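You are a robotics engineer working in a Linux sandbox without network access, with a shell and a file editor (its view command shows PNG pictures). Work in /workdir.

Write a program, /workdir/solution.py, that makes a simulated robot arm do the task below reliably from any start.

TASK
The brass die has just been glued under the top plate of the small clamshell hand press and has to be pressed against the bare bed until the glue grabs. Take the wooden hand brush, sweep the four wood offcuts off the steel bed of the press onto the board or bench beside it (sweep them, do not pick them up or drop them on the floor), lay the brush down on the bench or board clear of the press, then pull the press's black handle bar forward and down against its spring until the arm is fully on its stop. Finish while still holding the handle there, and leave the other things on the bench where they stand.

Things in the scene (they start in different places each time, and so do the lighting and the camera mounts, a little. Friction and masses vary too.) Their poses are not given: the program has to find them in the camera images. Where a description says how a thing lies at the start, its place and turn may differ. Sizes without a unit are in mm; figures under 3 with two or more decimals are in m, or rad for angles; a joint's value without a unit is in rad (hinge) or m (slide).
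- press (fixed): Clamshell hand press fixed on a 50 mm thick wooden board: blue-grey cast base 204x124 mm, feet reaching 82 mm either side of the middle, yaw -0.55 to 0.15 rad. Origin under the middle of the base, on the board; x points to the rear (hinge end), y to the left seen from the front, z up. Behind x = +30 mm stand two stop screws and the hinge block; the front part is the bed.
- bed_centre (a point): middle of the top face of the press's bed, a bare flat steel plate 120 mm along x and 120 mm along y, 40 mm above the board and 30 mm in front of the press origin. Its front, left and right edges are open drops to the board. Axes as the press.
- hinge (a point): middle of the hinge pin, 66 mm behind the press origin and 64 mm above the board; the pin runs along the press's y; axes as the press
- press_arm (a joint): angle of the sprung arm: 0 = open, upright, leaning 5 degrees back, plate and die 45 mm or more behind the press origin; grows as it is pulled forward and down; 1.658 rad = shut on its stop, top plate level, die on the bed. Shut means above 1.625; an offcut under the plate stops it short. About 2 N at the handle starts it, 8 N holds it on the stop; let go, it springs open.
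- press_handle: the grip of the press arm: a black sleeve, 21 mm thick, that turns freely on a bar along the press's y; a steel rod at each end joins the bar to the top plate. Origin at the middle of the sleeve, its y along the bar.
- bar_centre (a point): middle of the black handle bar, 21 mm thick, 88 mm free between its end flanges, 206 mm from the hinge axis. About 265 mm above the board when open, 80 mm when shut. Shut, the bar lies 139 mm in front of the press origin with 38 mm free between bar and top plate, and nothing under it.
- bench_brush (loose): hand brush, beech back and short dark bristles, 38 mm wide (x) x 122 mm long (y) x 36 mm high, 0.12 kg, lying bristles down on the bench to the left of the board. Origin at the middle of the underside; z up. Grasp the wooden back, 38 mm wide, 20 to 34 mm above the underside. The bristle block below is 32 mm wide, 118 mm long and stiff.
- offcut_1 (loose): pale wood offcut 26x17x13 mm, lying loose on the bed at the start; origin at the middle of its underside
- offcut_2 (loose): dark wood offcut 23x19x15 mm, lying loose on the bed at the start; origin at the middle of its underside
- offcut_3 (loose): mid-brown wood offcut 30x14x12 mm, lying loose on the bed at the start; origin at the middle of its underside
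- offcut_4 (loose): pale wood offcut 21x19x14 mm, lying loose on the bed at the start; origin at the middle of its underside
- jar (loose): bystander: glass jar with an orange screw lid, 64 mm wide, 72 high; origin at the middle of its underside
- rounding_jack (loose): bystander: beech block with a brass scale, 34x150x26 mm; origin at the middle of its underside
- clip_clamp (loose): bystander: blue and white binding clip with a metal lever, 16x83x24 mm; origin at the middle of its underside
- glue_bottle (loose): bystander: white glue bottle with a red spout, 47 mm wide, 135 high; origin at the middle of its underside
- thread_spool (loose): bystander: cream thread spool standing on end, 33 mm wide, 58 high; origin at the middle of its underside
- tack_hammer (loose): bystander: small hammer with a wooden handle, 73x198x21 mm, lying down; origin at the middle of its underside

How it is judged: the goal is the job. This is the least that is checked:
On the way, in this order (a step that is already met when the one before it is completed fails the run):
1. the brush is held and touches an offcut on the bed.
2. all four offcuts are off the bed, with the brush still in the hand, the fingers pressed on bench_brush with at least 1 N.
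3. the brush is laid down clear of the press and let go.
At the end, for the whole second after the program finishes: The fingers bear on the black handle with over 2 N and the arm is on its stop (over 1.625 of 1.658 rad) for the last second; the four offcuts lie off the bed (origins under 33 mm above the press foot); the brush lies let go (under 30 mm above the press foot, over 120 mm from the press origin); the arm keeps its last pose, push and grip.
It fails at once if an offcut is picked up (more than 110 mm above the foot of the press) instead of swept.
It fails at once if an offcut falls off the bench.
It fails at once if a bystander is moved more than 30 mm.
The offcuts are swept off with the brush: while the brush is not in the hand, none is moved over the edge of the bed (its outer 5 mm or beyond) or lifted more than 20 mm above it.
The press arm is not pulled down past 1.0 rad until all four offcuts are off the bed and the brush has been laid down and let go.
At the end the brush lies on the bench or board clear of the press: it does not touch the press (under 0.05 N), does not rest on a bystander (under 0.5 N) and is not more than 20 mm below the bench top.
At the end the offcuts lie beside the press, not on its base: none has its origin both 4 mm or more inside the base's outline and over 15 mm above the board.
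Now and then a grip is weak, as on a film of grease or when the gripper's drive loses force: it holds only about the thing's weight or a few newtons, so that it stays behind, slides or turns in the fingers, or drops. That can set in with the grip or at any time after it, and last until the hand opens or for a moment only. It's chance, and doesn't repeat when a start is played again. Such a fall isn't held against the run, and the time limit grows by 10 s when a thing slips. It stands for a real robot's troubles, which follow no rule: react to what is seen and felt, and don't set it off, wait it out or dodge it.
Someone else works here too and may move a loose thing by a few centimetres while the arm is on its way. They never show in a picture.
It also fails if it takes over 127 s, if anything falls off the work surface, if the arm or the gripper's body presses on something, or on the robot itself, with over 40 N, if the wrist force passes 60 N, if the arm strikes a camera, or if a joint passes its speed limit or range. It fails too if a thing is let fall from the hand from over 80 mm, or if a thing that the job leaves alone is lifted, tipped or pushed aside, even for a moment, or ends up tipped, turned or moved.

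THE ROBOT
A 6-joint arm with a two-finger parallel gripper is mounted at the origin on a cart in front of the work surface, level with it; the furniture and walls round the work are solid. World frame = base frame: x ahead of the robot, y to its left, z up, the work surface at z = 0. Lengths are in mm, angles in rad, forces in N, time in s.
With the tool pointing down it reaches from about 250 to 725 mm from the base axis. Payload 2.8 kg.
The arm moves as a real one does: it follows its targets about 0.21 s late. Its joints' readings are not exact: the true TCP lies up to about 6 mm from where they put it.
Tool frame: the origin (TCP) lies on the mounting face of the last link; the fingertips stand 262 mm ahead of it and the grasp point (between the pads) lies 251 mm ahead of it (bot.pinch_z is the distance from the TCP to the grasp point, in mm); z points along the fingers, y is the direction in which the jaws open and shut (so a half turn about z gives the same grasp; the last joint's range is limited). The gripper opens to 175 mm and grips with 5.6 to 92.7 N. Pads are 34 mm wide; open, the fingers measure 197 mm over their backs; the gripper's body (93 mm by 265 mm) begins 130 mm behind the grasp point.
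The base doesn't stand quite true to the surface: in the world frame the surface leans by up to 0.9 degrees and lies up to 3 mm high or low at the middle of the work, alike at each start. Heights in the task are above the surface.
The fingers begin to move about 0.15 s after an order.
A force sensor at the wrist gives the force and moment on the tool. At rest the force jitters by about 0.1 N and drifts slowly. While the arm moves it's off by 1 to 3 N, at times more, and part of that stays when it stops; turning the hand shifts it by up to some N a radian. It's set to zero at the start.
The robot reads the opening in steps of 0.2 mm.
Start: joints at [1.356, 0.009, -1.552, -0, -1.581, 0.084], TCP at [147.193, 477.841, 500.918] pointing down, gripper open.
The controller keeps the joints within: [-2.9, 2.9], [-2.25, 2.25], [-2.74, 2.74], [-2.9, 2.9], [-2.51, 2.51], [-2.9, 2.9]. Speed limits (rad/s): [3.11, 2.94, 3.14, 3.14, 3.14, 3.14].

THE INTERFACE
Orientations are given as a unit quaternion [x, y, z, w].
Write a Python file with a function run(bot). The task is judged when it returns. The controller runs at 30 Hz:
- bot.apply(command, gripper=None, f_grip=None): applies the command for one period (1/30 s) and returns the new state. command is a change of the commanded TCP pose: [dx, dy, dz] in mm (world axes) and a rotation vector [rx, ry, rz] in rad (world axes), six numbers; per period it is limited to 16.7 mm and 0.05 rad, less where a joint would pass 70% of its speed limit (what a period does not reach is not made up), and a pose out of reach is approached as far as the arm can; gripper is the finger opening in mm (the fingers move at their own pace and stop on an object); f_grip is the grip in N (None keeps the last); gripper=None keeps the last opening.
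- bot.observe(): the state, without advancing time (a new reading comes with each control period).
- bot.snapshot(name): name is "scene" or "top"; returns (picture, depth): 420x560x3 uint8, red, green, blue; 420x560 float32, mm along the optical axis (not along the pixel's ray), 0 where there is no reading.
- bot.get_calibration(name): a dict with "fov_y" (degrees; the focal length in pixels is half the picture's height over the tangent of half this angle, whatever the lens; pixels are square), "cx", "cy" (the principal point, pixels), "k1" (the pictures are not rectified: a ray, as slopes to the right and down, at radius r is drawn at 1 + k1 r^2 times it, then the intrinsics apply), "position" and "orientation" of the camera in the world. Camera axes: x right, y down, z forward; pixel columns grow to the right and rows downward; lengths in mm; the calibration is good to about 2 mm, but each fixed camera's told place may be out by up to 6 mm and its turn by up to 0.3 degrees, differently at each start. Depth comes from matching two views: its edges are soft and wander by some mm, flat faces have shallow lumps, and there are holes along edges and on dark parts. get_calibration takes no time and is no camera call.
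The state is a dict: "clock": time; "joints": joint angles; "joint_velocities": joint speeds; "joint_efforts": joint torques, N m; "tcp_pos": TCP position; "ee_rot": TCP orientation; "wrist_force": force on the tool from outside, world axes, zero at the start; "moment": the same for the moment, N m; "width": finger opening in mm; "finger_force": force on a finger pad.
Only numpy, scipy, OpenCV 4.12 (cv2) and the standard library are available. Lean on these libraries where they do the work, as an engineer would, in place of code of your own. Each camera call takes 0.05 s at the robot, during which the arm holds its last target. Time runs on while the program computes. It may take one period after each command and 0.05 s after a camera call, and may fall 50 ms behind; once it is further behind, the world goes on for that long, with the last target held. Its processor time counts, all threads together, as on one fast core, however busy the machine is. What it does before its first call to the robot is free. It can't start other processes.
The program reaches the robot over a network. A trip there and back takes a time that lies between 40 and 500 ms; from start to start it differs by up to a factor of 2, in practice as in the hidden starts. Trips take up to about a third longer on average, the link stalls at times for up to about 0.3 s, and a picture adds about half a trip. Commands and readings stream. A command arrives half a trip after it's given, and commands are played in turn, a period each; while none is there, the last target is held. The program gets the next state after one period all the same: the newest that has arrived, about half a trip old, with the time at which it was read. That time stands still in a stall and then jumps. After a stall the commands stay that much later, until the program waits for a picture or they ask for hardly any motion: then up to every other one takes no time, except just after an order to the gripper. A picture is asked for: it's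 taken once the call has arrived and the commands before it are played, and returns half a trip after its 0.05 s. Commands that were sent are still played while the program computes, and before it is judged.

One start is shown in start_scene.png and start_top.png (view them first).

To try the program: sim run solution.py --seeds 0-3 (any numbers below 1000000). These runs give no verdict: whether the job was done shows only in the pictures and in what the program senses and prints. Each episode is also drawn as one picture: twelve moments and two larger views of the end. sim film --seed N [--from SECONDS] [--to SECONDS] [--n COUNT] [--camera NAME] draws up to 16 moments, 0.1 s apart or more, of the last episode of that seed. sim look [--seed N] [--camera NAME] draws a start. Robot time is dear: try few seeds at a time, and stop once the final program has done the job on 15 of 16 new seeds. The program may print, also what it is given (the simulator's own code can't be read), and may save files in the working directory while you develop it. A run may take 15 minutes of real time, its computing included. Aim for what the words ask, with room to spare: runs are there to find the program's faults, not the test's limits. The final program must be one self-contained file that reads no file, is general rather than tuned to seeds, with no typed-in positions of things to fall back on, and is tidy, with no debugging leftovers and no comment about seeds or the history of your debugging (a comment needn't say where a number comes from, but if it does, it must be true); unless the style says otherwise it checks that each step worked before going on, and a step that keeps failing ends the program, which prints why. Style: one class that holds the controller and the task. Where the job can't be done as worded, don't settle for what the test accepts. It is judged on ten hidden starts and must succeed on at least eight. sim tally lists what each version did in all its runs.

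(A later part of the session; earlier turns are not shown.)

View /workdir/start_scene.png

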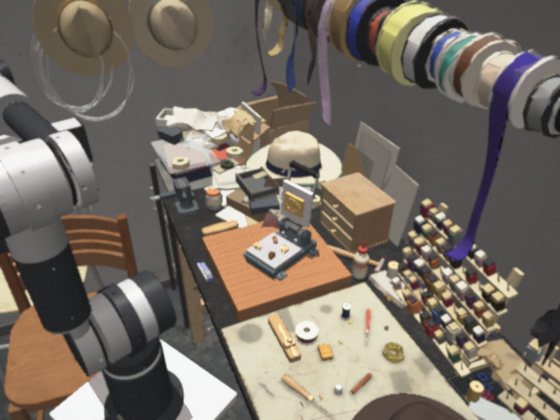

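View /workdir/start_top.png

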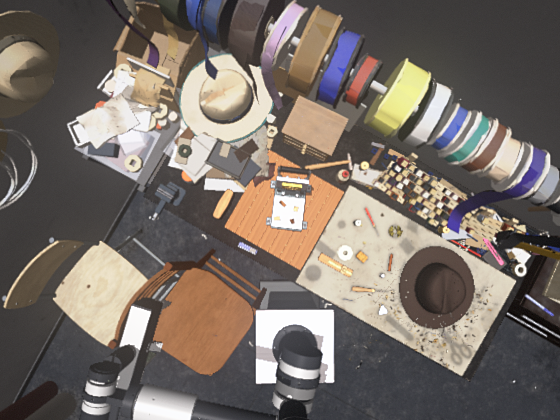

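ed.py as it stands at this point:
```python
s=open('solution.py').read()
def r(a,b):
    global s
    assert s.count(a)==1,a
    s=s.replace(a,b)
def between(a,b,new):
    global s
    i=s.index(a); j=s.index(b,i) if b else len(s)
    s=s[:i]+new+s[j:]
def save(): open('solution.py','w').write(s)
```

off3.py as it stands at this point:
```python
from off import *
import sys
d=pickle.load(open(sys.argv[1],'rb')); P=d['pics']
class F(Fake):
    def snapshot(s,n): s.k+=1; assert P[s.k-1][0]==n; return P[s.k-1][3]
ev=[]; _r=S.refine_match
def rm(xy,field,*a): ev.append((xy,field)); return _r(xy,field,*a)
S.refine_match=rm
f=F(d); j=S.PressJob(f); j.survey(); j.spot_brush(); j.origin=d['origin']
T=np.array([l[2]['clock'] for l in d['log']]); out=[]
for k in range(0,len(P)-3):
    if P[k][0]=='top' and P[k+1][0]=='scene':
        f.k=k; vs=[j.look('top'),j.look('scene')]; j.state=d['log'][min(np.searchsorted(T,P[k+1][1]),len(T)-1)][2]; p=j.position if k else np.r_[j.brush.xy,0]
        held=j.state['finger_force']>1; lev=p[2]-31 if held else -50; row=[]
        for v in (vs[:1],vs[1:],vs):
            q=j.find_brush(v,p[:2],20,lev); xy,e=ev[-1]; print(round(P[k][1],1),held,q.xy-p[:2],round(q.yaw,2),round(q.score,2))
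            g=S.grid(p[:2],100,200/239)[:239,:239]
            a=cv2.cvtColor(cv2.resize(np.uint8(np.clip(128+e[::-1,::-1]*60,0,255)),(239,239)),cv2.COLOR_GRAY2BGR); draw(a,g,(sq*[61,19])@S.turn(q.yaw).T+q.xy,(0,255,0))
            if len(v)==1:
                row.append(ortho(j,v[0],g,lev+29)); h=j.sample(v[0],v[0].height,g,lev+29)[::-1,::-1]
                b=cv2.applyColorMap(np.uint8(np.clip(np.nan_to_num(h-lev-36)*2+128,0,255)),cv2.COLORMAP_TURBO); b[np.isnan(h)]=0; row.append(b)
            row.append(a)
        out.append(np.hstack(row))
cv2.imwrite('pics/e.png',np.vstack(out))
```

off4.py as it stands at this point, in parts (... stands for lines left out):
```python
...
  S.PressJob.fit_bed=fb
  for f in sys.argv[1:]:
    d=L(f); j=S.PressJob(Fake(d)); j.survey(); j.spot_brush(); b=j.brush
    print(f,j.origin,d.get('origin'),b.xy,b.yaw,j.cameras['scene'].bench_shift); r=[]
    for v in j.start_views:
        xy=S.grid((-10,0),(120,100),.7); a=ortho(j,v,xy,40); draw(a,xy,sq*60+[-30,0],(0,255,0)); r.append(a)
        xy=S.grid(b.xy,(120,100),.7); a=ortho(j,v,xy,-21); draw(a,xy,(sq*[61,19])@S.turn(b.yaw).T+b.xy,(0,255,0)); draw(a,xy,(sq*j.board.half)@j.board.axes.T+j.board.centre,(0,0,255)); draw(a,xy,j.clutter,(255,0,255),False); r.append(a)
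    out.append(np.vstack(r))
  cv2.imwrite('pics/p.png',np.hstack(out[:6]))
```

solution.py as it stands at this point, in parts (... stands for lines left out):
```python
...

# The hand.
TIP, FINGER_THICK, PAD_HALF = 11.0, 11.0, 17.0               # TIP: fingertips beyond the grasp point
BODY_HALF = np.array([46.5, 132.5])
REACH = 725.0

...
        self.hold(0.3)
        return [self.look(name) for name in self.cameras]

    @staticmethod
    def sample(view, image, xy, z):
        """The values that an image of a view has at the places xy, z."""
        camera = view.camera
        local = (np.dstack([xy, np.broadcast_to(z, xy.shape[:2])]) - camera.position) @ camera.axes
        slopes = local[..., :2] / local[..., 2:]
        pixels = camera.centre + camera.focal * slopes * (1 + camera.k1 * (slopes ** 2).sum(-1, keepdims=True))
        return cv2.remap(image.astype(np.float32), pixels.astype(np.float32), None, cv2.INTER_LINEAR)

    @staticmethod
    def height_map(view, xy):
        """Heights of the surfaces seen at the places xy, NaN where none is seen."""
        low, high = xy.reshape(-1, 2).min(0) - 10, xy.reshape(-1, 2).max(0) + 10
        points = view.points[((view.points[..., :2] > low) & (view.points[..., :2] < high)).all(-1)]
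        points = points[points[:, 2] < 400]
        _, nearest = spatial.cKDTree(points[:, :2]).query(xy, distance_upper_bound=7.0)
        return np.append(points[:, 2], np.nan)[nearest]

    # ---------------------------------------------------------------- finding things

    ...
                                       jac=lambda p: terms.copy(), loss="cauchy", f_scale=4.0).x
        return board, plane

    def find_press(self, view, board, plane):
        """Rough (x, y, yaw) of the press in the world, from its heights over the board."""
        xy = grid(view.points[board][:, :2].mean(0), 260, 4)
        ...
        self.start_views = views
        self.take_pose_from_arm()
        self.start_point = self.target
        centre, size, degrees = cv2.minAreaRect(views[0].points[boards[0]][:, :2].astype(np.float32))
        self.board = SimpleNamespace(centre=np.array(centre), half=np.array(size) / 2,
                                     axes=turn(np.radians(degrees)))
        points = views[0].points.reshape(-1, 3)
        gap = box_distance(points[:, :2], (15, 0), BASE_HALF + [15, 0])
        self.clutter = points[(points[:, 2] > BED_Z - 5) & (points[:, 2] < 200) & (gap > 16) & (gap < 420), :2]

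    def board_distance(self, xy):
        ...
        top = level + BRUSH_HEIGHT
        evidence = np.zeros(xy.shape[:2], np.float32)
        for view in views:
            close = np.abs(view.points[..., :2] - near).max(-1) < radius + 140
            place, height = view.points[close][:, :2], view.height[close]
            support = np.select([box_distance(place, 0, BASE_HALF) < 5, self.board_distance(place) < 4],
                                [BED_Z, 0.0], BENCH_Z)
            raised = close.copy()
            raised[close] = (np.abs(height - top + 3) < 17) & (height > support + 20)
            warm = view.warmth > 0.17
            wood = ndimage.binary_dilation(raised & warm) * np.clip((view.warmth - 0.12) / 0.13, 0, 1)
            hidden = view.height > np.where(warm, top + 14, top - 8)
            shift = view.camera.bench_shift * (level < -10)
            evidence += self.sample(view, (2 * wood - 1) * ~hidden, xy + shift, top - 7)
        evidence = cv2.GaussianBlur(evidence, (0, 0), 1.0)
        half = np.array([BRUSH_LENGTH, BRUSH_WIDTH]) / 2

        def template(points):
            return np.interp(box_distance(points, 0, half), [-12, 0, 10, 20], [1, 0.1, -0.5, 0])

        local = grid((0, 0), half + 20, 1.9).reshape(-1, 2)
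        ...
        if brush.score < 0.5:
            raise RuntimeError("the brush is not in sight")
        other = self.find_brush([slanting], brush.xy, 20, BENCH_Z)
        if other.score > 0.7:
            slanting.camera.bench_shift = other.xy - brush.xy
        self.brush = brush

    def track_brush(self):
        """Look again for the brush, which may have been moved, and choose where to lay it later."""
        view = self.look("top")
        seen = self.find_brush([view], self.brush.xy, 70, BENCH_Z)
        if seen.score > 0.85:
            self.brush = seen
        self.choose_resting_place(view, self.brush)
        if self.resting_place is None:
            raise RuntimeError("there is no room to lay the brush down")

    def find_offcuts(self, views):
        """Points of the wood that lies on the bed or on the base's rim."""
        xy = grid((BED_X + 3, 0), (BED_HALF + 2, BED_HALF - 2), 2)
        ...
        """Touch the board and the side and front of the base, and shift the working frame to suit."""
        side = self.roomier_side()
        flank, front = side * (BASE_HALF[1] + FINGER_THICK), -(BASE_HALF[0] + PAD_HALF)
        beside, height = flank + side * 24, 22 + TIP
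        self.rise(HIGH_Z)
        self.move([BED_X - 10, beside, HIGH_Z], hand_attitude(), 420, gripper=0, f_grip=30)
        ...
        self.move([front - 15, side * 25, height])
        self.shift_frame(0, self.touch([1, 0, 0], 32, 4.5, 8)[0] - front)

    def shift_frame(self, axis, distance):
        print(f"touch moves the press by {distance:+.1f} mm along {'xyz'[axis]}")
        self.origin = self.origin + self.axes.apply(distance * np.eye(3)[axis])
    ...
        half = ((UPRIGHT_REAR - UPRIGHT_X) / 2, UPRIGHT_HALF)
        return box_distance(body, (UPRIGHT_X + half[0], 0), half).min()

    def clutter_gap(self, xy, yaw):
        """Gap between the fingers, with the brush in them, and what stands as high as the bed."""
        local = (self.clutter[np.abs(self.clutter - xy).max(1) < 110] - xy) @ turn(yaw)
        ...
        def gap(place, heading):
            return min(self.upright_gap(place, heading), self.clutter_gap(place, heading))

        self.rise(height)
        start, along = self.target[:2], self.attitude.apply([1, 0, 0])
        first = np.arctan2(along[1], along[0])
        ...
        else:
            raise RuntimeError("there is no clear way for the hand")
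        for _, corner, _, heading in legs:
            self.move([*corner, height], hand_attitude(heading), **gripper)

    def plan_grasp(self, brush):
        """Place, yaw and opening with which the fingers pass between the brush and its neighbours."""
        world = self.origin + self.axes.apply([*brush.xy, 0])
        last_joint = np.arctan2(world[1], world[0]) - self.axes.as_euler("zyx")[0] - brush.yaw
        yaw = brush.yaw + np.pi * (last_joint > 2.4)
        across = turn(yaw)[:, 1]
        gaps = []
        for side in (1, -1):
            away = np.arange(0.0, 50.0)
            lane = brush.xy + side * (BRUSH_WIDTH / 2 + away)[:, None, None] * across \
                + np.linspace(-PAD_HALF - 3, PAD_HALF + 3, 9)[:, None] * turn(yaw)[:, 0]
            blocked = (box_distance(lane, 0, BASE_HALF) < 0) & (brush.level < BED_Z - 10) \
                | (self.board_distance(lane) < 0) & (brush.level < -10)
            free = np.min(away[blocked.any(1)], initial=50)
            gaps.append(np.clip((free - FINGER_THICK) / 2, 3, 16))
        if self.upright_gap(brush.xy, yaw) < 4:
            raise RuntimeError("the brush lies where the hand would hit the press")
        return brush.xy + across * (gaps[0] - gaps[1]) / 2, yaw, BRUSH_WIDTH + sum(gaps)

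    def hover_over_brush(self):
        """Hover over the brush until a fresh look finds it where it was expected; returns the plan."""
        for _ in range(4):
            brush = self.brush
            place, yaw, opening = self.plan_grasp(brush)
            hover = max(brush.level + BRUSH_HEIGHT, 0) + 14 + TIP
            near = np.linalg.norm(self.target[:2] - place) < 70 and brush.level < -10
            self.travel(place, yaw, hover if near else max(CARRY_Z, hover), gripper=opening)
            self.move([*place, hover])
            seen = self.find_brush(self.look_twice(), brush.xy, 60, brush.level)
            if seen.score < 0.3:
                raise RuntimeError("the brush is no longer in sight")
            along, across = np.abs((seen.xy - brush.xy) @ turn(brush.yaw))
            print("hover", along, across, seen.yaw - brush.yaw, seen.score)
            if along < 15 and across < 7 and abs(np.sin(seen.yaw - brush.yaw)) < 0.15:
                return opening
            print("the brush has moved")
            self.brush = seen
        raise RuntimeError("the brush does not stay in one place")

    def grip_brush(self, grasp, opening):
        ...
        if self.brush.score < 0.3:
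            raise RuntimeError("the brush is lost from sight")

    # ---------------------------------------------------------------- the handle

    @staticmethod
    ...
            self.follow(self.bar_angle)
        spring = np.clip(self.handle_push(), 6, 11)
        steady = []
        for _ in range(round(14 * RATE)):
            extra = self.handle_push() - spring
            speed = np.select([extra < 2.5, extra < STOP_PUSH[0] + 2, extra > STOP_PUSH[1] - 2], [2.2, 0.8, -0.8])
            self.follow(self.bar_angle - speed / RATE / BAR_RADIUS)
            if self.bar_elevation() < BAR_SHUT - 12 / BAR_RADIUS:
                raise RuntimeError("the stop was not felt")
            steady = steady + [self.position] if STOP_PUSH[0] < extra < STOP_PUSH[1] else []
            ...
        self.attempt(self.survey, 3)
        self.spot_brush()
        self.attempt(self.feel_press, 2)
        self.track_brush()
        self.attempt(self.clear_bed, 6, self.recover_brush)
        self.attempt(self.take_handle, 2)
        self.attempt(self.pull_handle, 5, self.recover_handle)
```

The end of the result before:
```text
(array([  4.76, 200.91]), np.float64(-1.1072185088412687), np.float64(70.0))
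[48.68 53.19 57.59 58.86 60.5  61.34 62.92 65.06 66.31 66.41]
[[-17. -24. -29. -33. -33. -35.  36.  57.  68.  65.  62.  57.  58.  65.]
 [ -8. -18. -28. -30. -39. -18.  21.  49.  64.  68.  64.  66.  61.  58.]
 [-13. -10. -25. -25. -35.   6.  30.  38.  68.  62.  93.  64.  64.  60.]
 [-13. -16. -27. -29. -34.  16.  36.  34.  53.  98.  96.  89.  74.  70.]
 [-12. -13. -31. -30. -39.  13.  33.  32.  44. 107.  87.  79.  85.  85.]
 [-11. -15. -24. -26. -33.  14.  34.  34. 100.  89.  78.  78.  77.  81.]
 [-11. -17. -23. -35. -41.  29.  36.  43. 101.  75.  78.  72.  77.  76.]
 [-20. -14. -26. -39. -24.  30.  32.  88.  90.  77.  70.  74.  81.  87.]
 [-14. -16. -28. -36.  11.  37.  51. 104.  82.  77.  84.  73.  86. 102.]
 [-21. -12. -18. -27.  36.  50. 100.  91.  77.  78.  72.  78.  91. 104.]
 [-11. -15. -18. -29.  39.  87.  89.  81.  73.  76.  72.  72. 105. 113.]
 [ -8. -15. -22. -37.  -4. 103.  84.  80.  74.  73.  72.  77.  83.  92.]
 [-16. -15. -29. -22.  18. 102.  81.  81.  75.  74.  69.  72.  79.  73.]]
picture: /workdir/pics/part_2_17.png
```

View /workdir/pics/part_2_17.png

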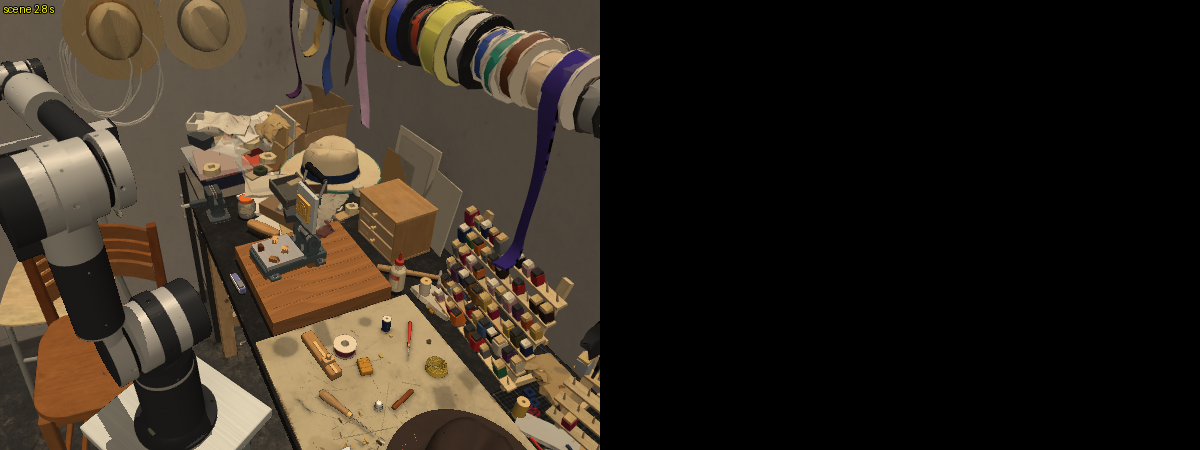

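```bash
cd /workdir; python3 - <<'E'
from ed import *
between("        beside, height = flank","    def shift_frame",'''        beside, height = side * 116, 18 + TIP                        # clear of the feet and above them
        self.rise(HIGH_Z)
        self.move([BED_X, beside, HIGH_Z], hand_attitude(), 420, gripper=0, f_grip=30)
        self.move([BED_X, beside, TIP + 9])
        self.shift_frame(2, self.touch(-UP, 24, 2.6, 5)[2] - TIP)
        self.move([BED_X, beside, height])
        self.move([BED_X, flank + side * 15, height])
        self.shift_frame(1, self.touch([0, -side, 0], 32, 4.5, 8)[1] - flank)
        self.move([BED_X, flank + side * 28, height])
        self.move([front - 22, flank + side * 28, height])
        self.move([front - 15, side * 25, height])
        self.shift_frame(0, self.touch([1, 0, 0], 32, 4.5, 8)[0] - front)

''')
between("        centre, size, degrees =","        points = views[0].points.reshape",'''        self.board = self.fit_board(views[0].points[boards[0]][:, :2])
''')
r("& (gap > 16) & (gap < 420), :2]","& (gap > 16) & (gap < 420)]")
r("    def find_press(",'''    @staticmethod
    def fit_board(points):
        """The tightest rectangle round all but the outermost few of the board's points."""
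        yaws = np.radians(np.arange(90))
        limits = np.array([np.percentile(points @ turn(yaw), [1, 99], axis=0) for yaw in yaws])
        best = np.prod(limits[:, 1] - limits[:, 0], axis=1).argmin()
        axes, (low, high) = turn(yaws[best]), limits[best]
        return SimpleNamespace(centre=axes @ (low + high) / 2, half=(high - low) / 2 + 5, axes=axes)

    def find_press(''')
between("            close = np.abs(view.points","        evidence = cv2.Gauss",'''            warm = view.warmth > 0.17
            wood = ndimage.binary_dilation(warm & (np.abs(view.height - top + 3) < 17)) \\
                * np.clip((view.warmth - 0.12) / 0.13, 0, 1)
            hidden = view.height > np.where(warm, top + 14, top - 8)
            place, z = xy + view.camera.bench_shift * (level < -10), top - 7
            slope = (view.camera.position[:2] - place) / (view.camera.position[2] - z)
            in_sight = (z > 0) | (self.board_distance(place - slope * z) > 4)
            in_sight &= (z > BED_Z) | (box_distance(place + slope * (BED_Z + 7 - z), 0, BASE_HALF) > 10)
            evidence += in_sight * self.sample(view, (2 * wood - 1) * ~hidden, place, z)
''')
r("""        self.brush = brush

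    def track_brush(self):
        \"\"\"Look again for the brush, which may have been moved, and choose where to lay it later.\"\"\"
        view = self.look("top")
        seen = self.find_brush([view], self.brush.xy, 70, BENCH_Z)
        if seen.score > 0.85:
            self.brush = seen
        self.choose_resting_place(view, self.brush)
        if self.resting_place is None:
            raise RuntimeError("there is no room to lay the brush down")
""","""        self.brush = brush
        self.choose_resting_place(above, brush)
        if self.resting_place is None:
            raise RuntimeError("there is no room to lay the brush down")

    def track_brush(self):
        \"\"\"Look again for the brush, which may have been moved, before the hand comes over it.\"\"\"
        seen = self.find_brush([self.look("top")], self.brush.xy, 70, BENCH_Z)
        if seen.score > 0.85:
            self.brush = seen
""")
between("    def clutter_gap(","        self.rise(height)",'''    def clutter_gap(self, xy, yaw, opening=BRUSH_WIDTH):
        """Gap between the fingers, with the brush in them, and what stands as high as the bed."""
        local = self.clutter[:, :2] - xy
        local = local[np.abs(local).max(1) < 110] @ turn(yaw)
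        brush = box_distance(local, (self.brush_shift, 0), (BRUSH_LENGTH / 2, BRUSH_WIDTH / 2))
        fingers = box_distance(local, 0, (PAD_HALF, opening / 2 + FINGER_THICK))
        return np.minimum(brush, fingers).min(initial=100)

    def travel(self, xy, yaw, height, opening=None):
        """Go to a place at a height, swerving to the front if the press or the clutter is in the way."""
        def gap(place, heading):
            return min(self.upright_gap(place, heading), self.clutter_gap(place, heading, opening or BRUSH_WIDTH))

''')
r("self.move([*corner, height], hand_attitude(heading), **gripper)","self.move([*corner, height], hand_attitude(heading), gripper=opening)")
between("    def plan_grasp(","            seen = self.find_brush(self.look_twice(), brush.xy",'''    def plan_grasp(self, brush):
        """Place, yaw and opening with which the fingers pass between the brush and its neighbours,
        and the lean that keeps the hand's body off tall clutter."""
        world = self.origin + self.axes.apply([*brush.xy, 0])
        last_joint = np.arctan2(world[1], world[0]) - self.axes.as_euler("zyx")[0] - brush.yaw
        yaw = brush.yaw + np.pi * (last_joint > 2.4)
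        if self.upright_gap(brush.xy, yaw) < 4:
            raise RuntimeError("the brush lies where the hand would hit the press")
        along, across = turn(yaw).T
        away, gaps = np.arange(50.0), []
        for side in (1, -1):
            lane = brush.xy + side * (BRUSH_WIDTH / 2 + away)[:, None, None] * across \\
                + np.linspace(-PAD_HALF - 3, PAD_HALF + 3, 9)[:, None] * along
            height = np.fmax(self.height_map(self.start_views[0], lane), np.select(
                [box_distance(lane, 0, BASE_HALF) < 0, self.board_distance(lane) < 0], [BED_Z, 0.0], BENCH_Z))
            free = np.min(away[(height > brush.level + BRUSH_HEIGHT + 3).any(1)], initial=50)
            gaps.append(np.clip((free - FINGER_THICK) / 2, 3, 16))
        tall = self.clutter[self.clutter[:, 2] > brush.level + BRUSH_GRASP + BODY_ABOVE - 12]
        tall = (tall[:, :2] - brush.xy) @ turn(yaw)
        lean = 0.1 * np.sign(tall[box_distance(tall, 0, BODY_HALF) < 5, 1].sum())
        return brush.xy + across * (gaps[0] - gaps[1]) / 2, yaw, BRUSH_WIDTH + sum(gaps), lean

    def hover_over_brush(self):
        """Hover over the brush until a fresh look finds it where it was expected; returns the opening."""
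        for _ in range(4):
            brush = self.brush
            place, yaw, opening, lean = self.plan_grasp(brush)
            print("plan", place - brush.xy, yaw, opening, lean)
            hover = max(brush.level + BRUSH_HEIGHT, 0) + 14 + TIP
            near = np.linalg.norm(self.target[:2] - place) < 70 and brush.level < -10
            self.travel(place, yaw, hover if near and not lean else max(CARRY_Z, hover), opening)
            self.move([*place, hover], Rotation.from_rotvec([*(lean * turn(yaw)[:, 0]), 0]) * hand_attitude(yaw))
''')
r("BODY_HALF = np.array([46.5, 132.5])","BODY_HALF, BODY_ABOVE = np.array([46.5, 132.5]), 130.0")
r("BAR_SHUT - 12 / BAR_RADIUS","BAR_SHUT - 14 / BAR_RADIUS")
r("round(14 * RATE)","round(15 * RATE)")
save()
E
sed -i 's/draw(a,xy,j.clutter,/draw(a,xy,j.clutter[:,:2],/; s/bench_shift); r=/bench_shift,j.board.half,j.plan_grasp(b)[2:]); r=/' off4.py; python3 off4.py data/kap* data/run_37597.pkl data/run_35*.pkl data/run_36*.pkl data/run_37[138]*.pkl | grep -v '^   '; python3 off3.py data/run_37597.pkl | sed -n '3~3p'
```

View /workdir/pics/p.png

View /workdir/pics/e.png

```text
resting clearance 36.0
data/kap_1799217027296199271.pkl [547.73 121.96  48.69] None [  4.66 201.47] -1.1045902678776134 [-4.42  6.17] [179.96 185.1 ] (np.float64(45.5), np.float64(0.1))
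resting clearance 25.298222
data/kap_1799217028488384577.pkl [613.59  83.82  48.72] None [-220.58  196.06] -0.425798441130933 [3.39 3.06] [180.16 176.88] (np.float64(70.0), np.float64(0.0))
resting clearance 24.33105
data/run_37597.pkl [550.66 115.22  49.99] [559.35 115.8   47.22] [-103.66  151.99] 0.11170402756690412 [-5.59 10.14] [184.35 171.92] (np.float64(67.5), np.float64(0.0))
resting clearance 23.323807
data/run_35194.pkl [601.69  97.06  48.23] [606.31  95.32  47.78] [-209.55  230.8 ] 0.1676124864007944 [ 2.55 -6.8 ] [181.83 170.85] (np.float64(70.0), np.float64(0.0))
resting clearance 24.0
data/run_35740.pkl [502.83  33.01  50.35] [501.18  24.07  47.09] [  9.6  354.94] 1.5236966846463287 [-0.08 -1.85] [178.54 182.63] (np.float64(70.0), np.float64(0.0))
resting clearance 24.0
data/run_35829.pkl [535.67   2.2   49.81] [533.1    0.36  47.52] [-16.18 324.79] -0.6753058806815506 [-1.23  0.05] [177.32 184.2 ] (np.float64(70.0), np.float64(0.0))
resting clearance 28.0
data/run_36302.pkl [532.23  63.91  51.71] [530.66  64.53  47.99] [-171.8   273.81] -0.06431301153367386 [ 1.38 -1.19] [184.01 176.61] (np.float64(70.0), np.float64(0.0))
resting clearance 36.0
data/run_37104.pkl [580.32  62.05  47.29] [582.08  64.35  47.61] [-73.55 265.3 ] -1.3757748911684224 [2.72 6.13] [176.35 180.34] (np.float64(64.5), np.float64(0.1))
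resting clearance 28.0
data/run_37369.pkl [540.34  94.84  50.58] [538.17  98.48  47.2 ] [-48.16 194.12] -0.4118728392252091 [3.38 4.57] [177.28 182.36] (np.float64(57.0), np.float64(0.0))
resting clearance 25.298222
data/run_37814.pkl [604.02  21.88  51.93] [599.07  21.65  48.09] [-61.39 296.75] -0.43421955873282236 [0.51 0.69] [176.56 179.17] (np.float64(70.0), np.float64(0.0))
0.5 False [-0.05  0.03] 0.25 0.87
26.0 False [-31.22 -40.62] -1.5 0.52
28.4 False [-8.81 12.79] 0.31 0.69
30.7 False [ 0.31 -4.27] 0.2 0.62
36.7 True [0.27 3.95] -0.03 0.69
40.0 True [1.3  1.81] -0.04 0.68
58.3 True [-1.27  2.79] -0.08 0.7
68.7 False [  3.75 -11.59] -0.01 1.0
```

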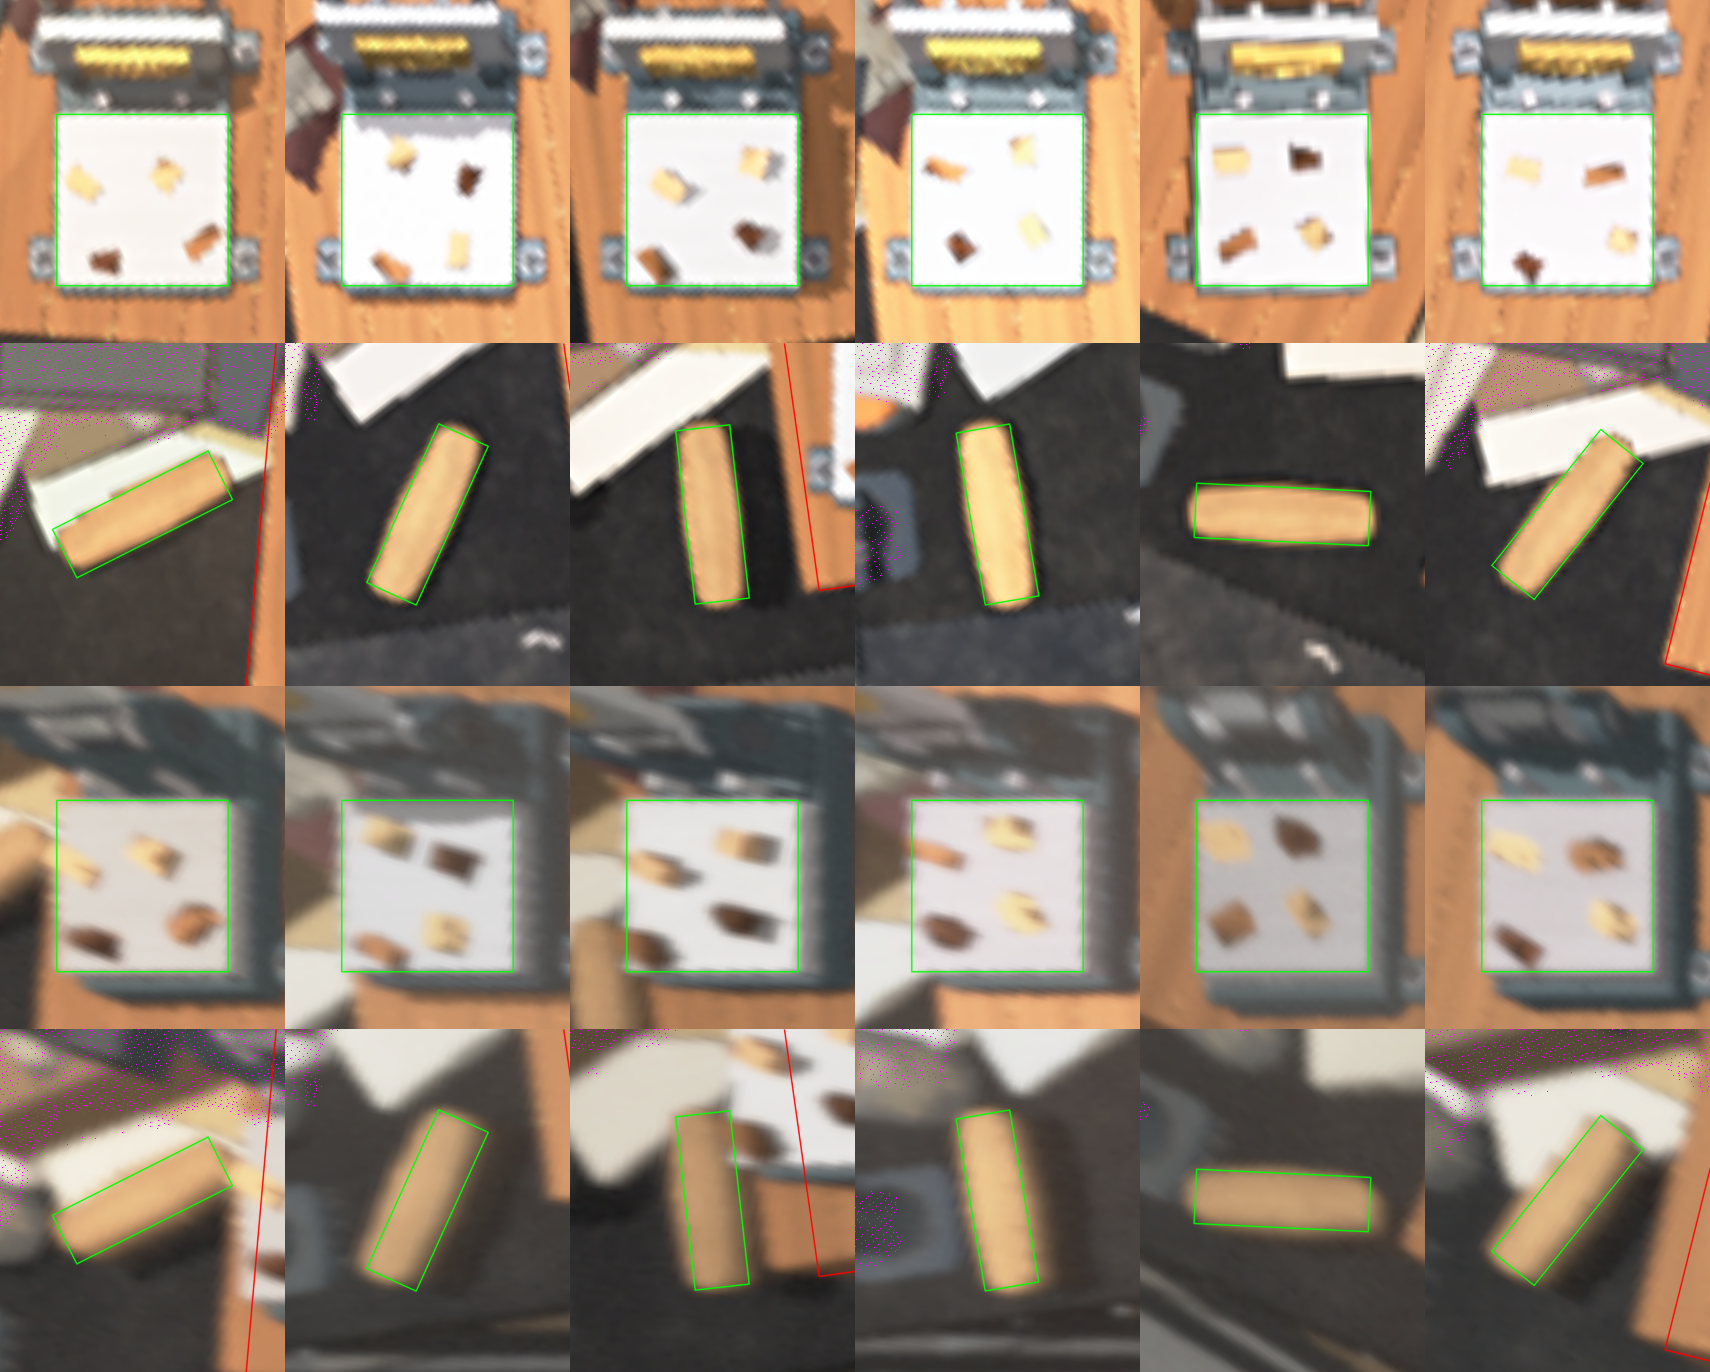

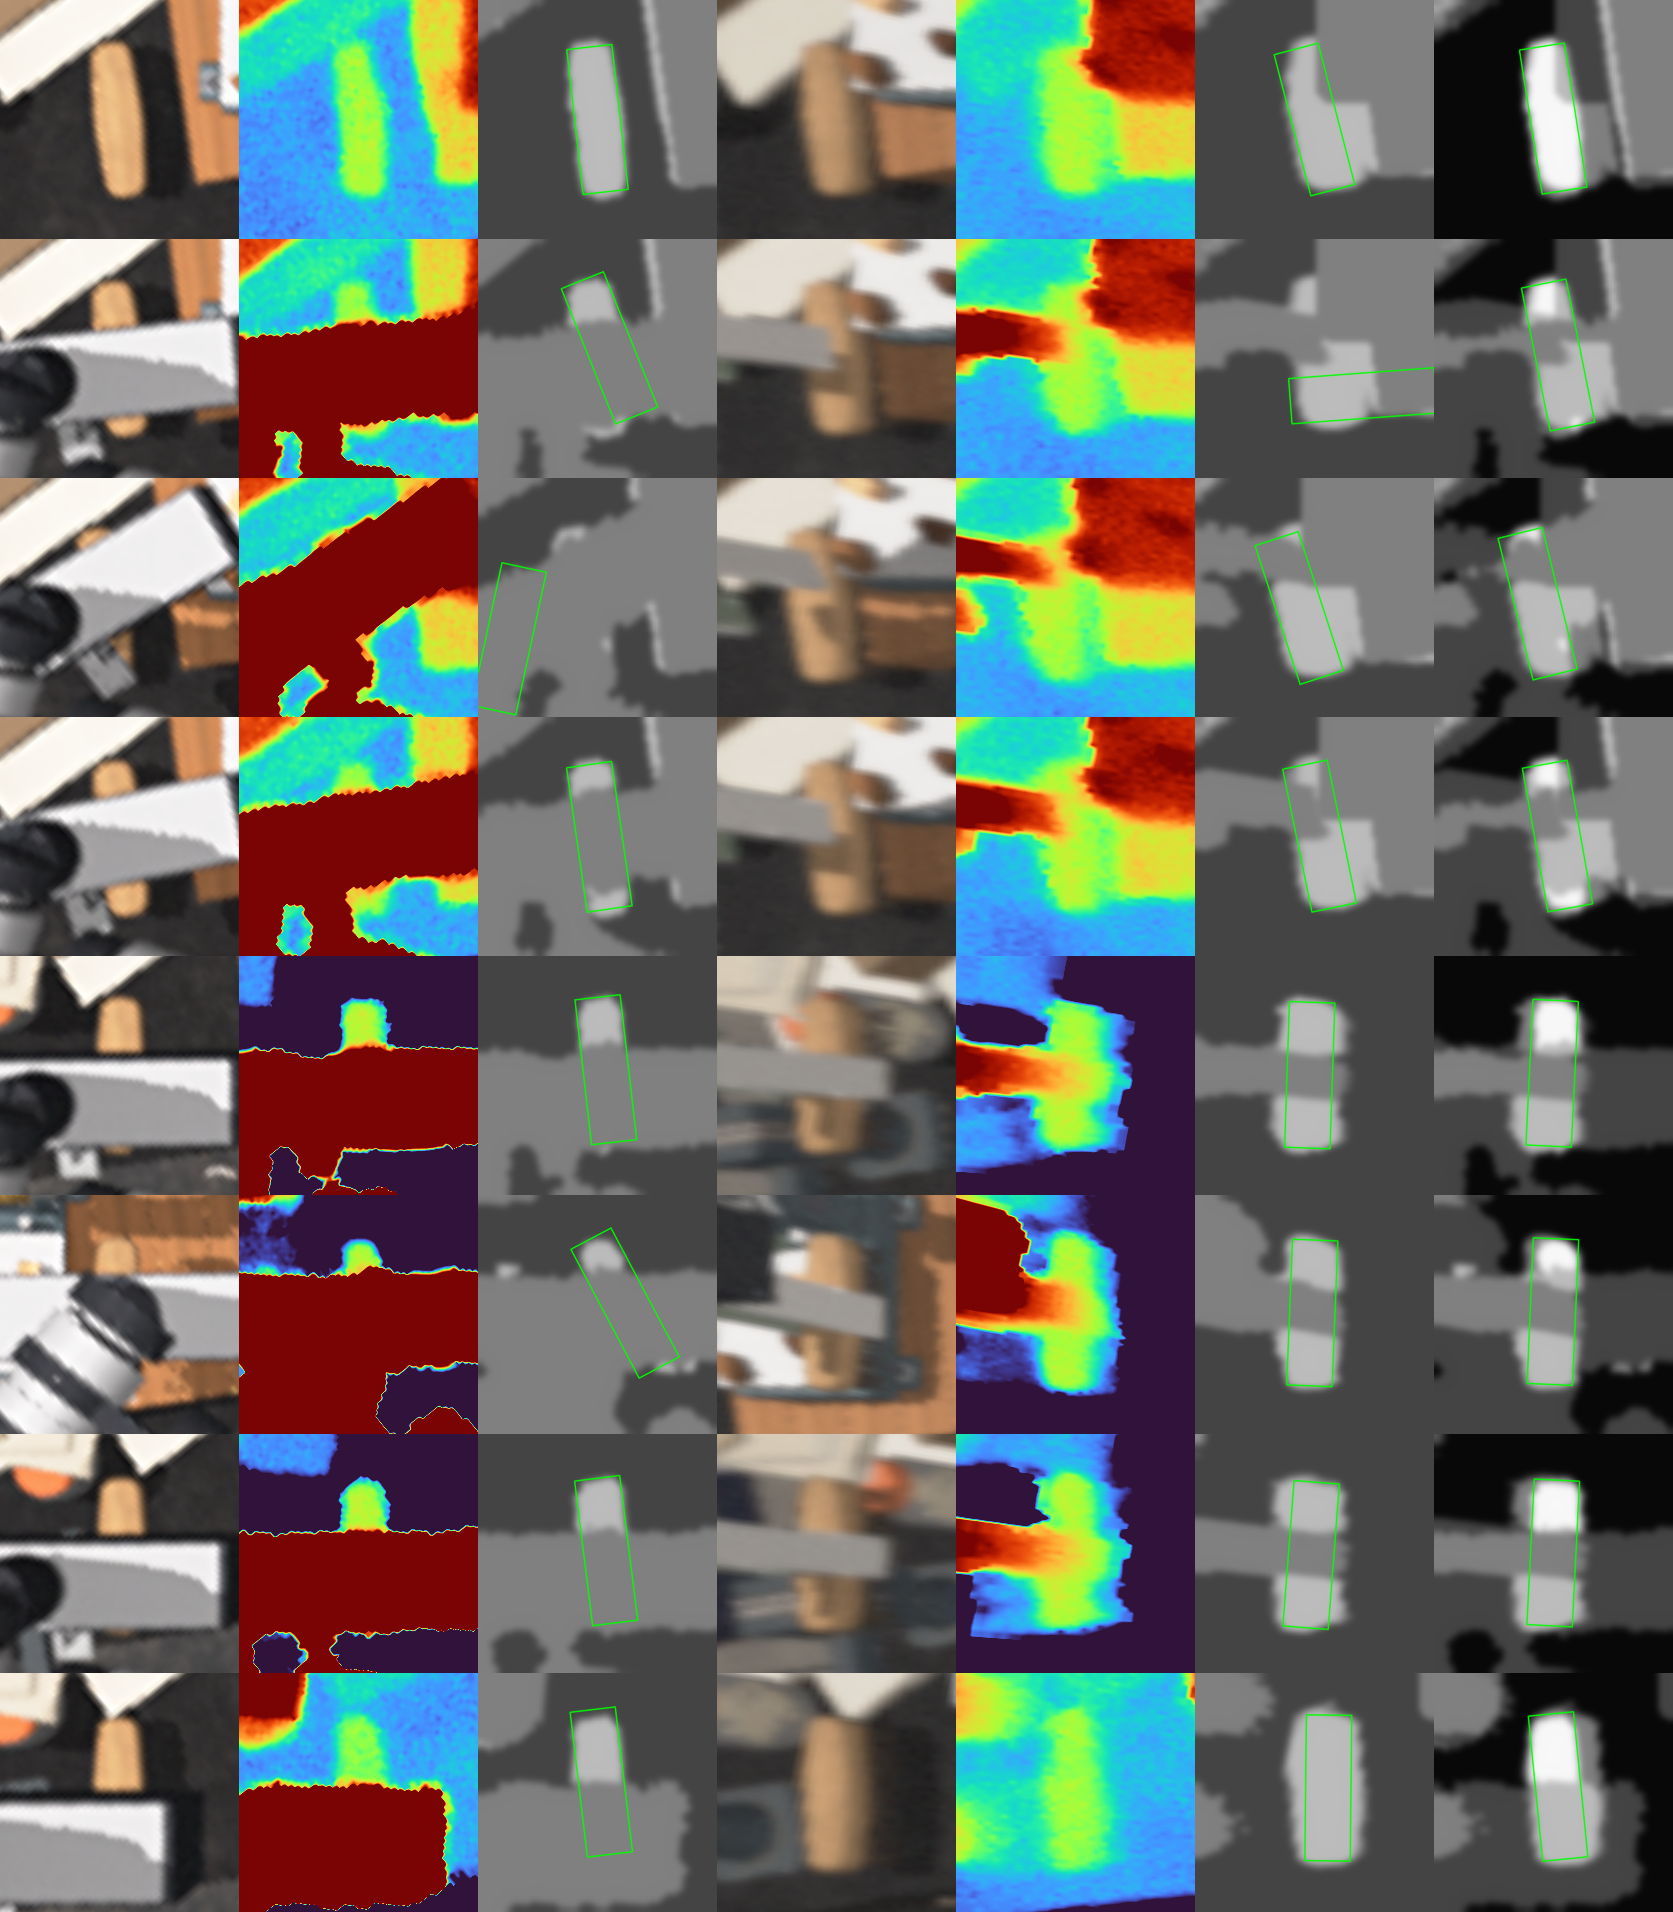

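```bash
cd /workdir; python3 - <<'E'
from ed import *
between("    def fit_board(","    def find_press(",'''    def fit_board(view, board):
        """The rectangle along which the board's top drops to the bench."""
        high = view.height > BENCH_Z / 2 + 3
        edge = view.points[high & ~ndimage.binary_erosion(high) & ndimage.binary_dilation(board, iterations=3), :2]
        centre, size, degrees = cv2.minAreaRect(view.points[board, :2].astype(np.float32))
        fit = optimize.least_squares(lambda p: box_distance((edge - p[:2]) @ turn(p[4]), 0, p[2:4]) + 2,
                                     np.r_[centre, np.array(size) / 2, np.radians(degrees)],
                                     loss="cauchy", f_scale=3.0, x_scale="jac").x
        return SimpleNamespace(centre=fit[:2], half=fit[2:4], axes=turn(fit[4]))

''')
r("self.fit_board(views[0].points[boards[0]][:, :2])","self.fit_board(views[0], boards[0])")
r("if other.score > 0.7:","if other.score > 0.95:")
between("    def track_brush(","    def find_offcuts(","")
r("""        self.track_brush()
""","""        self.attempt(lambda: self.locate_brush(self.brush.xy), 2)
""")
r("""        self.attempt(lambda: self.locate_brush(self.brush.xy), 2)
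""","""        self.locate_brush(self.brush.xy)
""")
between("            height = np.fmax(","            gaps.append",'''            blocked = self.height_map(self.start_views[0], lane) > brush.level + BRUSH_HEIGHT + 10
            blocked |= (box_distance(lane, 0, BASE_HALF) < 0) & (brush.level < BED_Z)
            blocked |= (self.board_distance(lane) < 0) & (brush.level < 0)
            free = np.min(away[blocked.any(1)], initial=50)
''')
r("    def plan_grasp(",'''    def locate_brush(self, near):
        """Take the empty hand out of the way and find the brush round near, on whatever it lies."""
        lookouts = [(np.array([-100.0, -70.0]), CARRY_Z), (self.start_point[:2], HIGH_Z)]
        for place, height in lookouts[0 if near[1] > 135 else 1:]:
            self.travel(place, 0.0, max(height, self.target[2]))
            self.hold(0.2)
            view = self.look("top")
            for level in (BENCH_Z, 0.0, BED_Z):
                seen = self.find_brush([view], near, 150, level)
                print("found", seen)
                if level == BENCH_Z or seen.score > self.brush.score:
                    self.brush = seen
                if self.brush.score > 0.85:
                    return
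        if self.brush.score < 0.3:
            raise RuntimeError("the brush is lost from sight")

    def plan_grasp(''')
between("        for _ in range(4):\n            brush = self.brush","            place, yaw, opening, lean","""        confirmed = False
        for _ in range(4):
            brush = self.brush
""")
between("            seen = self.find_brush(self.look_twice(), brush.xy","        raise RuntimeError(\"the brush does not stay",'''            if confirmed or self.same_place(brush, self.find_brush(self.look_twice(), brush.xy, 60, brush.level), 7):
                return opening
            print("the brush seems to have moved")
            self.locate_brush(brush.xy)
            confirmed = self.same_place(brush, self.brush, 4)
''')
r("""            near = np.linalg.norm(self.target[:2] - place) < 70 and brush.level < -10
            self.travel(place, yaw, hover if near and not lean else max(CARRY_Z, hover), opening)
""","""            self.travel(place, yaw, max(CARRY_Z, hover), opening)
""")
r("    def hover_over_brush(",'''    @staticmethod
    def same_place(brush, seen, tolerance):
        along, across = np.abs((seen.xy - brush.xy) @ turn(brush.yaw))
        print("same", along, across, seen.yaw - brush.yaw, seen.score)
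        return seen.score > 0.25 and along < 2 * tolerance and across < tolerance \\
            and abs(np.sin(seen.yaw - brush.yaw)) < tolerance / 40

    def hover_over_brush(''')
between("        self.rise(HIGH_Z)\n        for lookout in","    # ---------------------------------------------------------------- the handle","""        self.rise(CARRY_Z + 20)
        self.locate_brush(near)

""")
save()
E
python3 off4.py data/kap* data/run_37597.pkl data/run_35*.pkl data/run_36*.pkl data/run_37[138]*.pkl | grep '^data'; sed -i 's/ take_brush/ locate_brush take_brush/' harness.txt; cat solution.py harness.txt > dev.py; sim run dev.py --seeds 17,28,23,26
```

```text
data/kap_1799217027296199271.pkl [547.73 121.96  48.69] None [  4.67 201.17] -1.1089148567716207 [-4.43  6.44] [177.7  182.45] (np.float64(59.0), np.float64(0.1))
data/kap_1799217028488384577.pkl [613.59  83.82  48.72] None [-220.59  196.06] -0.4263081110897886 [3.41 3.05] [181.34 177.53] (np.float64(70.0), np.float64(0.0))
data/run_37597.pkl [550.66 115.22  49.99] [559.35 115.8   47.22] [-103.69  152.  ] 0.11173678886925309 [0. 0.] [182.39 176.71] (np.float64(68.0), np.float64(0.0))
data/run_35194.pkl [601.69  97.06  48.23] [606.31  95.32  47.78] [-209.57  230.79] 0.16775979233246474 [ 2.57 -6.8 ] [182.32 177.62] (np.float64(70.0), np.float64(0.0))
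data/run_35740.pkl [502.83  33.01  50.35] [501.18  24.07  47.09] [  9.59 354.93] 1.5238404009011344 [-0.04 -1.57] [178.98 181.27] (np.float64(70.0), np.float64(0.0))
data/run_35829.pkl [535.67   2.2   49.81] [533.1    0.36  47.52] [-16.16 324.78] -0.6757835247197432 [-1.28  0.07] [176.66 181.45] (np.float64(70.0), np.float64(0.0))
data/run_36302.pkl [532.23  63.91  51.71] [530.66  64.53  47.99] [-171.83  273.82] -0.06475034436934912 [ 1.4  -1.19] [182.46 176.3 ] (np.float64(70.0), np.float64(0.0))
data/run_37104.pkl [580.32  62.05  47.29] [582.08  64.35  47.61] [-73.53 265.33] -1.3755968663440172 [2.71 6.06] [177.21 182.16] (np.float64(64.5), np.float64(0.1))
data/run_37369.pkl [540.34  94.84  50.58] [538.17  98.48  47.2 ] [-48.22 194.16] -0.4104505837774246 [3.35 4.72] [178.71 181.77] (np.float64(61.0), np.float64(0.0))
data/run_37814.pkl [604.02  21.88  51.93] [599.07  21.65  48.09] [-61.44 296.8 ] -0.43458507503031996 [0.54 0.61] [176.05 180.72] (np.float64(70.0), np.float64(0.0))
seed 17: ran (88.63 s, 0.73 s of it while the program computed)
  peaks (forces smoothed over 0.04 s; joint_speed as a share of its limit): {'wrist_N': 30.87, 'joint_speed': 0.43}
  printed:
      1.8 resting clearance 32.24903
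      9.6 touch moves the press by -1.4 mm along z
     13.7 touch moves the press by -5.0 mm along y
     20.7 touch moves the press by +4.5 mm along x
     22.8 found namespace(xy=array([  4.74, 200.83]), yaw=np.float64(-1.1106588910720414), level=-50.0, score=np.float64(0.9771341463414634))
     22.8 plan [-4.93 -2.44] -1.1106588910720414 59.0 0.1
     26.8 same 3.674886732198443 3.255008791966748 0.09105878589821392 0.7691107644305771
     37.3 brush in hand: score 0.68, shift [ 3.39 -3.2 ] mm 0.03
     43.6 drop 30.023601187496944
     43.6 stroke -45.38695436345294 -1 66.0 78.0
     52.2 resting clearance 16.0
     62.4 lay 27.771255216476984 30.023601187496944
     66.0 laid namespace(xy=array([-89.42, 217.84]), yaw=np.float64(0.055882149084042876), level=-50.0, score=np.float64(1.0))
     83.8 the arm is on its stop, held with 18 N 7.3575067859907035 1.115679450467697 [0.57 0.62 0.66] [-6.2  -1.89 18.81]
    ['survey 0', 'feel_press 2', 'locate_brush 21', 'take_brush 23', 'gauge_brush 34', 'sweep 44', 'lay_brush 55', 'take_handle 66', 'pull_handle 71']
     85.3 END [-6.2  -1.89 18.81] 20.592 35.00321567058563
    data/run_35498.pkl
seed 28: ran (87.54 s, 0.8 s of it while the program computed)
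  peaks (forces smoothed over 0.04 s; joint_speed as a share of its limit): {'wrist_N': 28.66, 'joint_speed': 0.42}
  printed:
      1.6 resting clearance 24.33105
      9.4 touch moves the press by -0.8 mm along z
     13.0 touch moves the press by -6.4 mm along y
     20.1 touch moves the press by +6.2 mm along x
     22.1 found namespace(xy=array([-220.78,  195.76]), yaw=np.float64(-0.43458246863310634), level=-50.0, score=np.float64(0.9922118380062306))
     22.1 plan [0. 0.] -0.43458246863310634 70.0 0.0
     25.9 same 6.5089176234409445 5.092770605106144 0.17501410212237012 0.8302180685358256
     34.9 brush in hand: score 0.67, shift [ 4.71 -4.13] mm -0.00
     40.9 drop 28.80391061239893
     40.9 stroke -42.70554145533146 -1 44.0 78.0
     51.5 resting clearance 16.970562
     61.3 lay 27.16226991480664 28.80391061239893
     64.9 laid namespace(xy=array([-209.14,  185.24]), yaw=np.float64(0.05321498597975305), level=-50.0, score=np.float64(0.9968847352024922))
     83.2 the arm is on its stop, held with 18 N 7.35727313089183 -1.0677049537125907 [0.92 3.36 0.55] [-9.4  -2.54 18.42]
    ['survey 0', 'feel_press 2', 'locate_brush 20', 'take_brush 22', 'gauge_brush 32', 'sweep 41', 'lay_brush 55', 'take_handle 65', 'pull_handle 70']
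     84.7 END [-9.4  -2.54 18.42] 20.592 34.97098982334137
    data/run_36576.pkl
seed 23: ran (127.65 s, 0.89 s of it while the program computed)
  peaks (forces smoothed over 0.04 s; joint_speed as a share of its limit): {'wrist_N': 31.44, 'joint_speed': 0.43}; upsets: ['bench_brush was moved 27 mm at 26.0 s']
  printed:
      1.6 resting clearance 26.832815
     11.0 touch moves the press by -4.2 mm along z
     16.2 touch moves the press by +0.5 mm along y
     22.3 touch moves the press by +0.7 mm along x
     24.4 found namespace(xy=array([-157.55,  301.31]), yaw=np.float64(1.188071284563164), level=-50.0, score=np.float64(0.9921996879875195))
     24.4 plan [0. 0.] 1.188071284563164 70.0 -0.1
     28.7 same 18.609280803381726 3.177678455903714 0.05140080778530276 0.9657320872274144
     28.7 the brush seems to have moved
     32.5 found namespace(xy=array([-152.1 ,  321.81]), yaw=np.float64(1.1825862033026135), level=-50.0, score=np.float64(0.9765990639625586))
     32.5 same 21.04980593684341 2.592947443961333 -0.005485081260550473 0.9765990639625586
     32.5 plan [0. 0.] 1.1825862033026135 70.0 -0.1
     37.1 same 2.233097068601585 0.4634602200185514 0.03366437509774656 0.968944099378882
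     39.7 the grip on the brush is weak
     50.7 brush in hand: score 0.35, shift [-10.94  21.76] mm 0.79
     54.2 clear_bed: the arm did not reach its target
     65.0 clear_bed: the grip on the brush gave way
     79.0 brush in hand: score 0.67, shift [ 7.64 -7.2 ] mm 0.09
     85.1 drop 25.6864332774416
     85.1 stroke -44.64447639377977 -1 66.0 78.0
     92.8 resting clearance 24.33105
    103.0 lay 25.22052074652752 25.6864332774416
    106.6 laid namespace(xy=array([-191.57,  258.71]), yaw=np.float64(0.0026171354229358457), level=-50.0, score=np.float64(1.0))
    123.0 the arm is on its stop, held with 19 N 7.5785090595849125 -0.40757050088423163 [ 1.05 -0.61 -1.2 ] [-9.54 -0.06 19.67]
    ['survey 0', 'feel_press 2', 'locate_brush 22', 'take_brush 24', 'locate_brush 29', 'gauge_brush 47', 'recover_brush 54', 'recover_brush 65', 'gauge_brush 75', 'sweep 85', 'lay_brush 96', 'take_handle 107', 'pull_handle 111']
    124.6 END [-9.54 -0.06 19.67] 20.592 35.007449984550476
    data/run_36699.pkl
seed 26: ran (81.16 s, 0.82 s of it while the program computed)
  peaks (forces smoothed over 0.04 s; joint_speed as a share of its limit): {'wrist_N': 27.18, 'joint_speed': 0.46}
  printed:
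      1.3 resting clearance 23.323807
      8.3 touch moves the press by -1.9 mm along z
     13.6 touch moves the press by -7.8 mm along y
     19.8 touch moves the press by +6.0 mm along x
     21.9 found namespace(xy=array([ -6.01, 336.13]), yaw=np.float64(-0.45862948348397836), level=-50.0, score=np.float64(0.9984544049459042))
     21.9 plan [0. 0.] -0.45862948348397836 70.0 0.0
     25.8 same 1.127326481711117 4.73320972146979 0.06033241129354394 0.9392523364485982
     33.5 brush in hand: score 0.66, shift [ 1.41 -4.31] mm -0.02
     38.8 drop 28.747867308369383
     38.8 stroke -38.40619480338485 1 66.0 78.0
     47.2 resting clearance 25.298222
     56.5 lay 27.267962308714473 28.747867308369383
     59.6 laid namespace(xy=array([-25.26, 320.3 ]), yaw=np.float64(0.029955435375020434), level=-50.0, score=np.float64(0.996923076923077))
     77.1 the arm is on its stop, held with 17 N 7.886905866787402 0.7769552632495635 [ 1.01  0.78 -0.78] [-7.05 -1.34 17.73]
    ['survey 0', 'feel_press 1', 'locate_brush 20', 'take_brush 22', 'gauge_brush 31', 'sweep 39', 'lay_brush 50', 'take_handle 60', 'pull_handle 64']
     78.6 END [-7.05 -1.34 17.73] 20.592 34.99960005283356
    data/run_37611.pkl
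seed 17 drawn, picture: /workdir/pics/film_25_17.png
seed 23 drawn, picture: /workdir/pics/film_25_23.png
seed 26 drawn, picture: /workdir/pics/film_25_26.png
seed 28 drawn, picture: /workdir/pics/film_25_28.png
4 run
```

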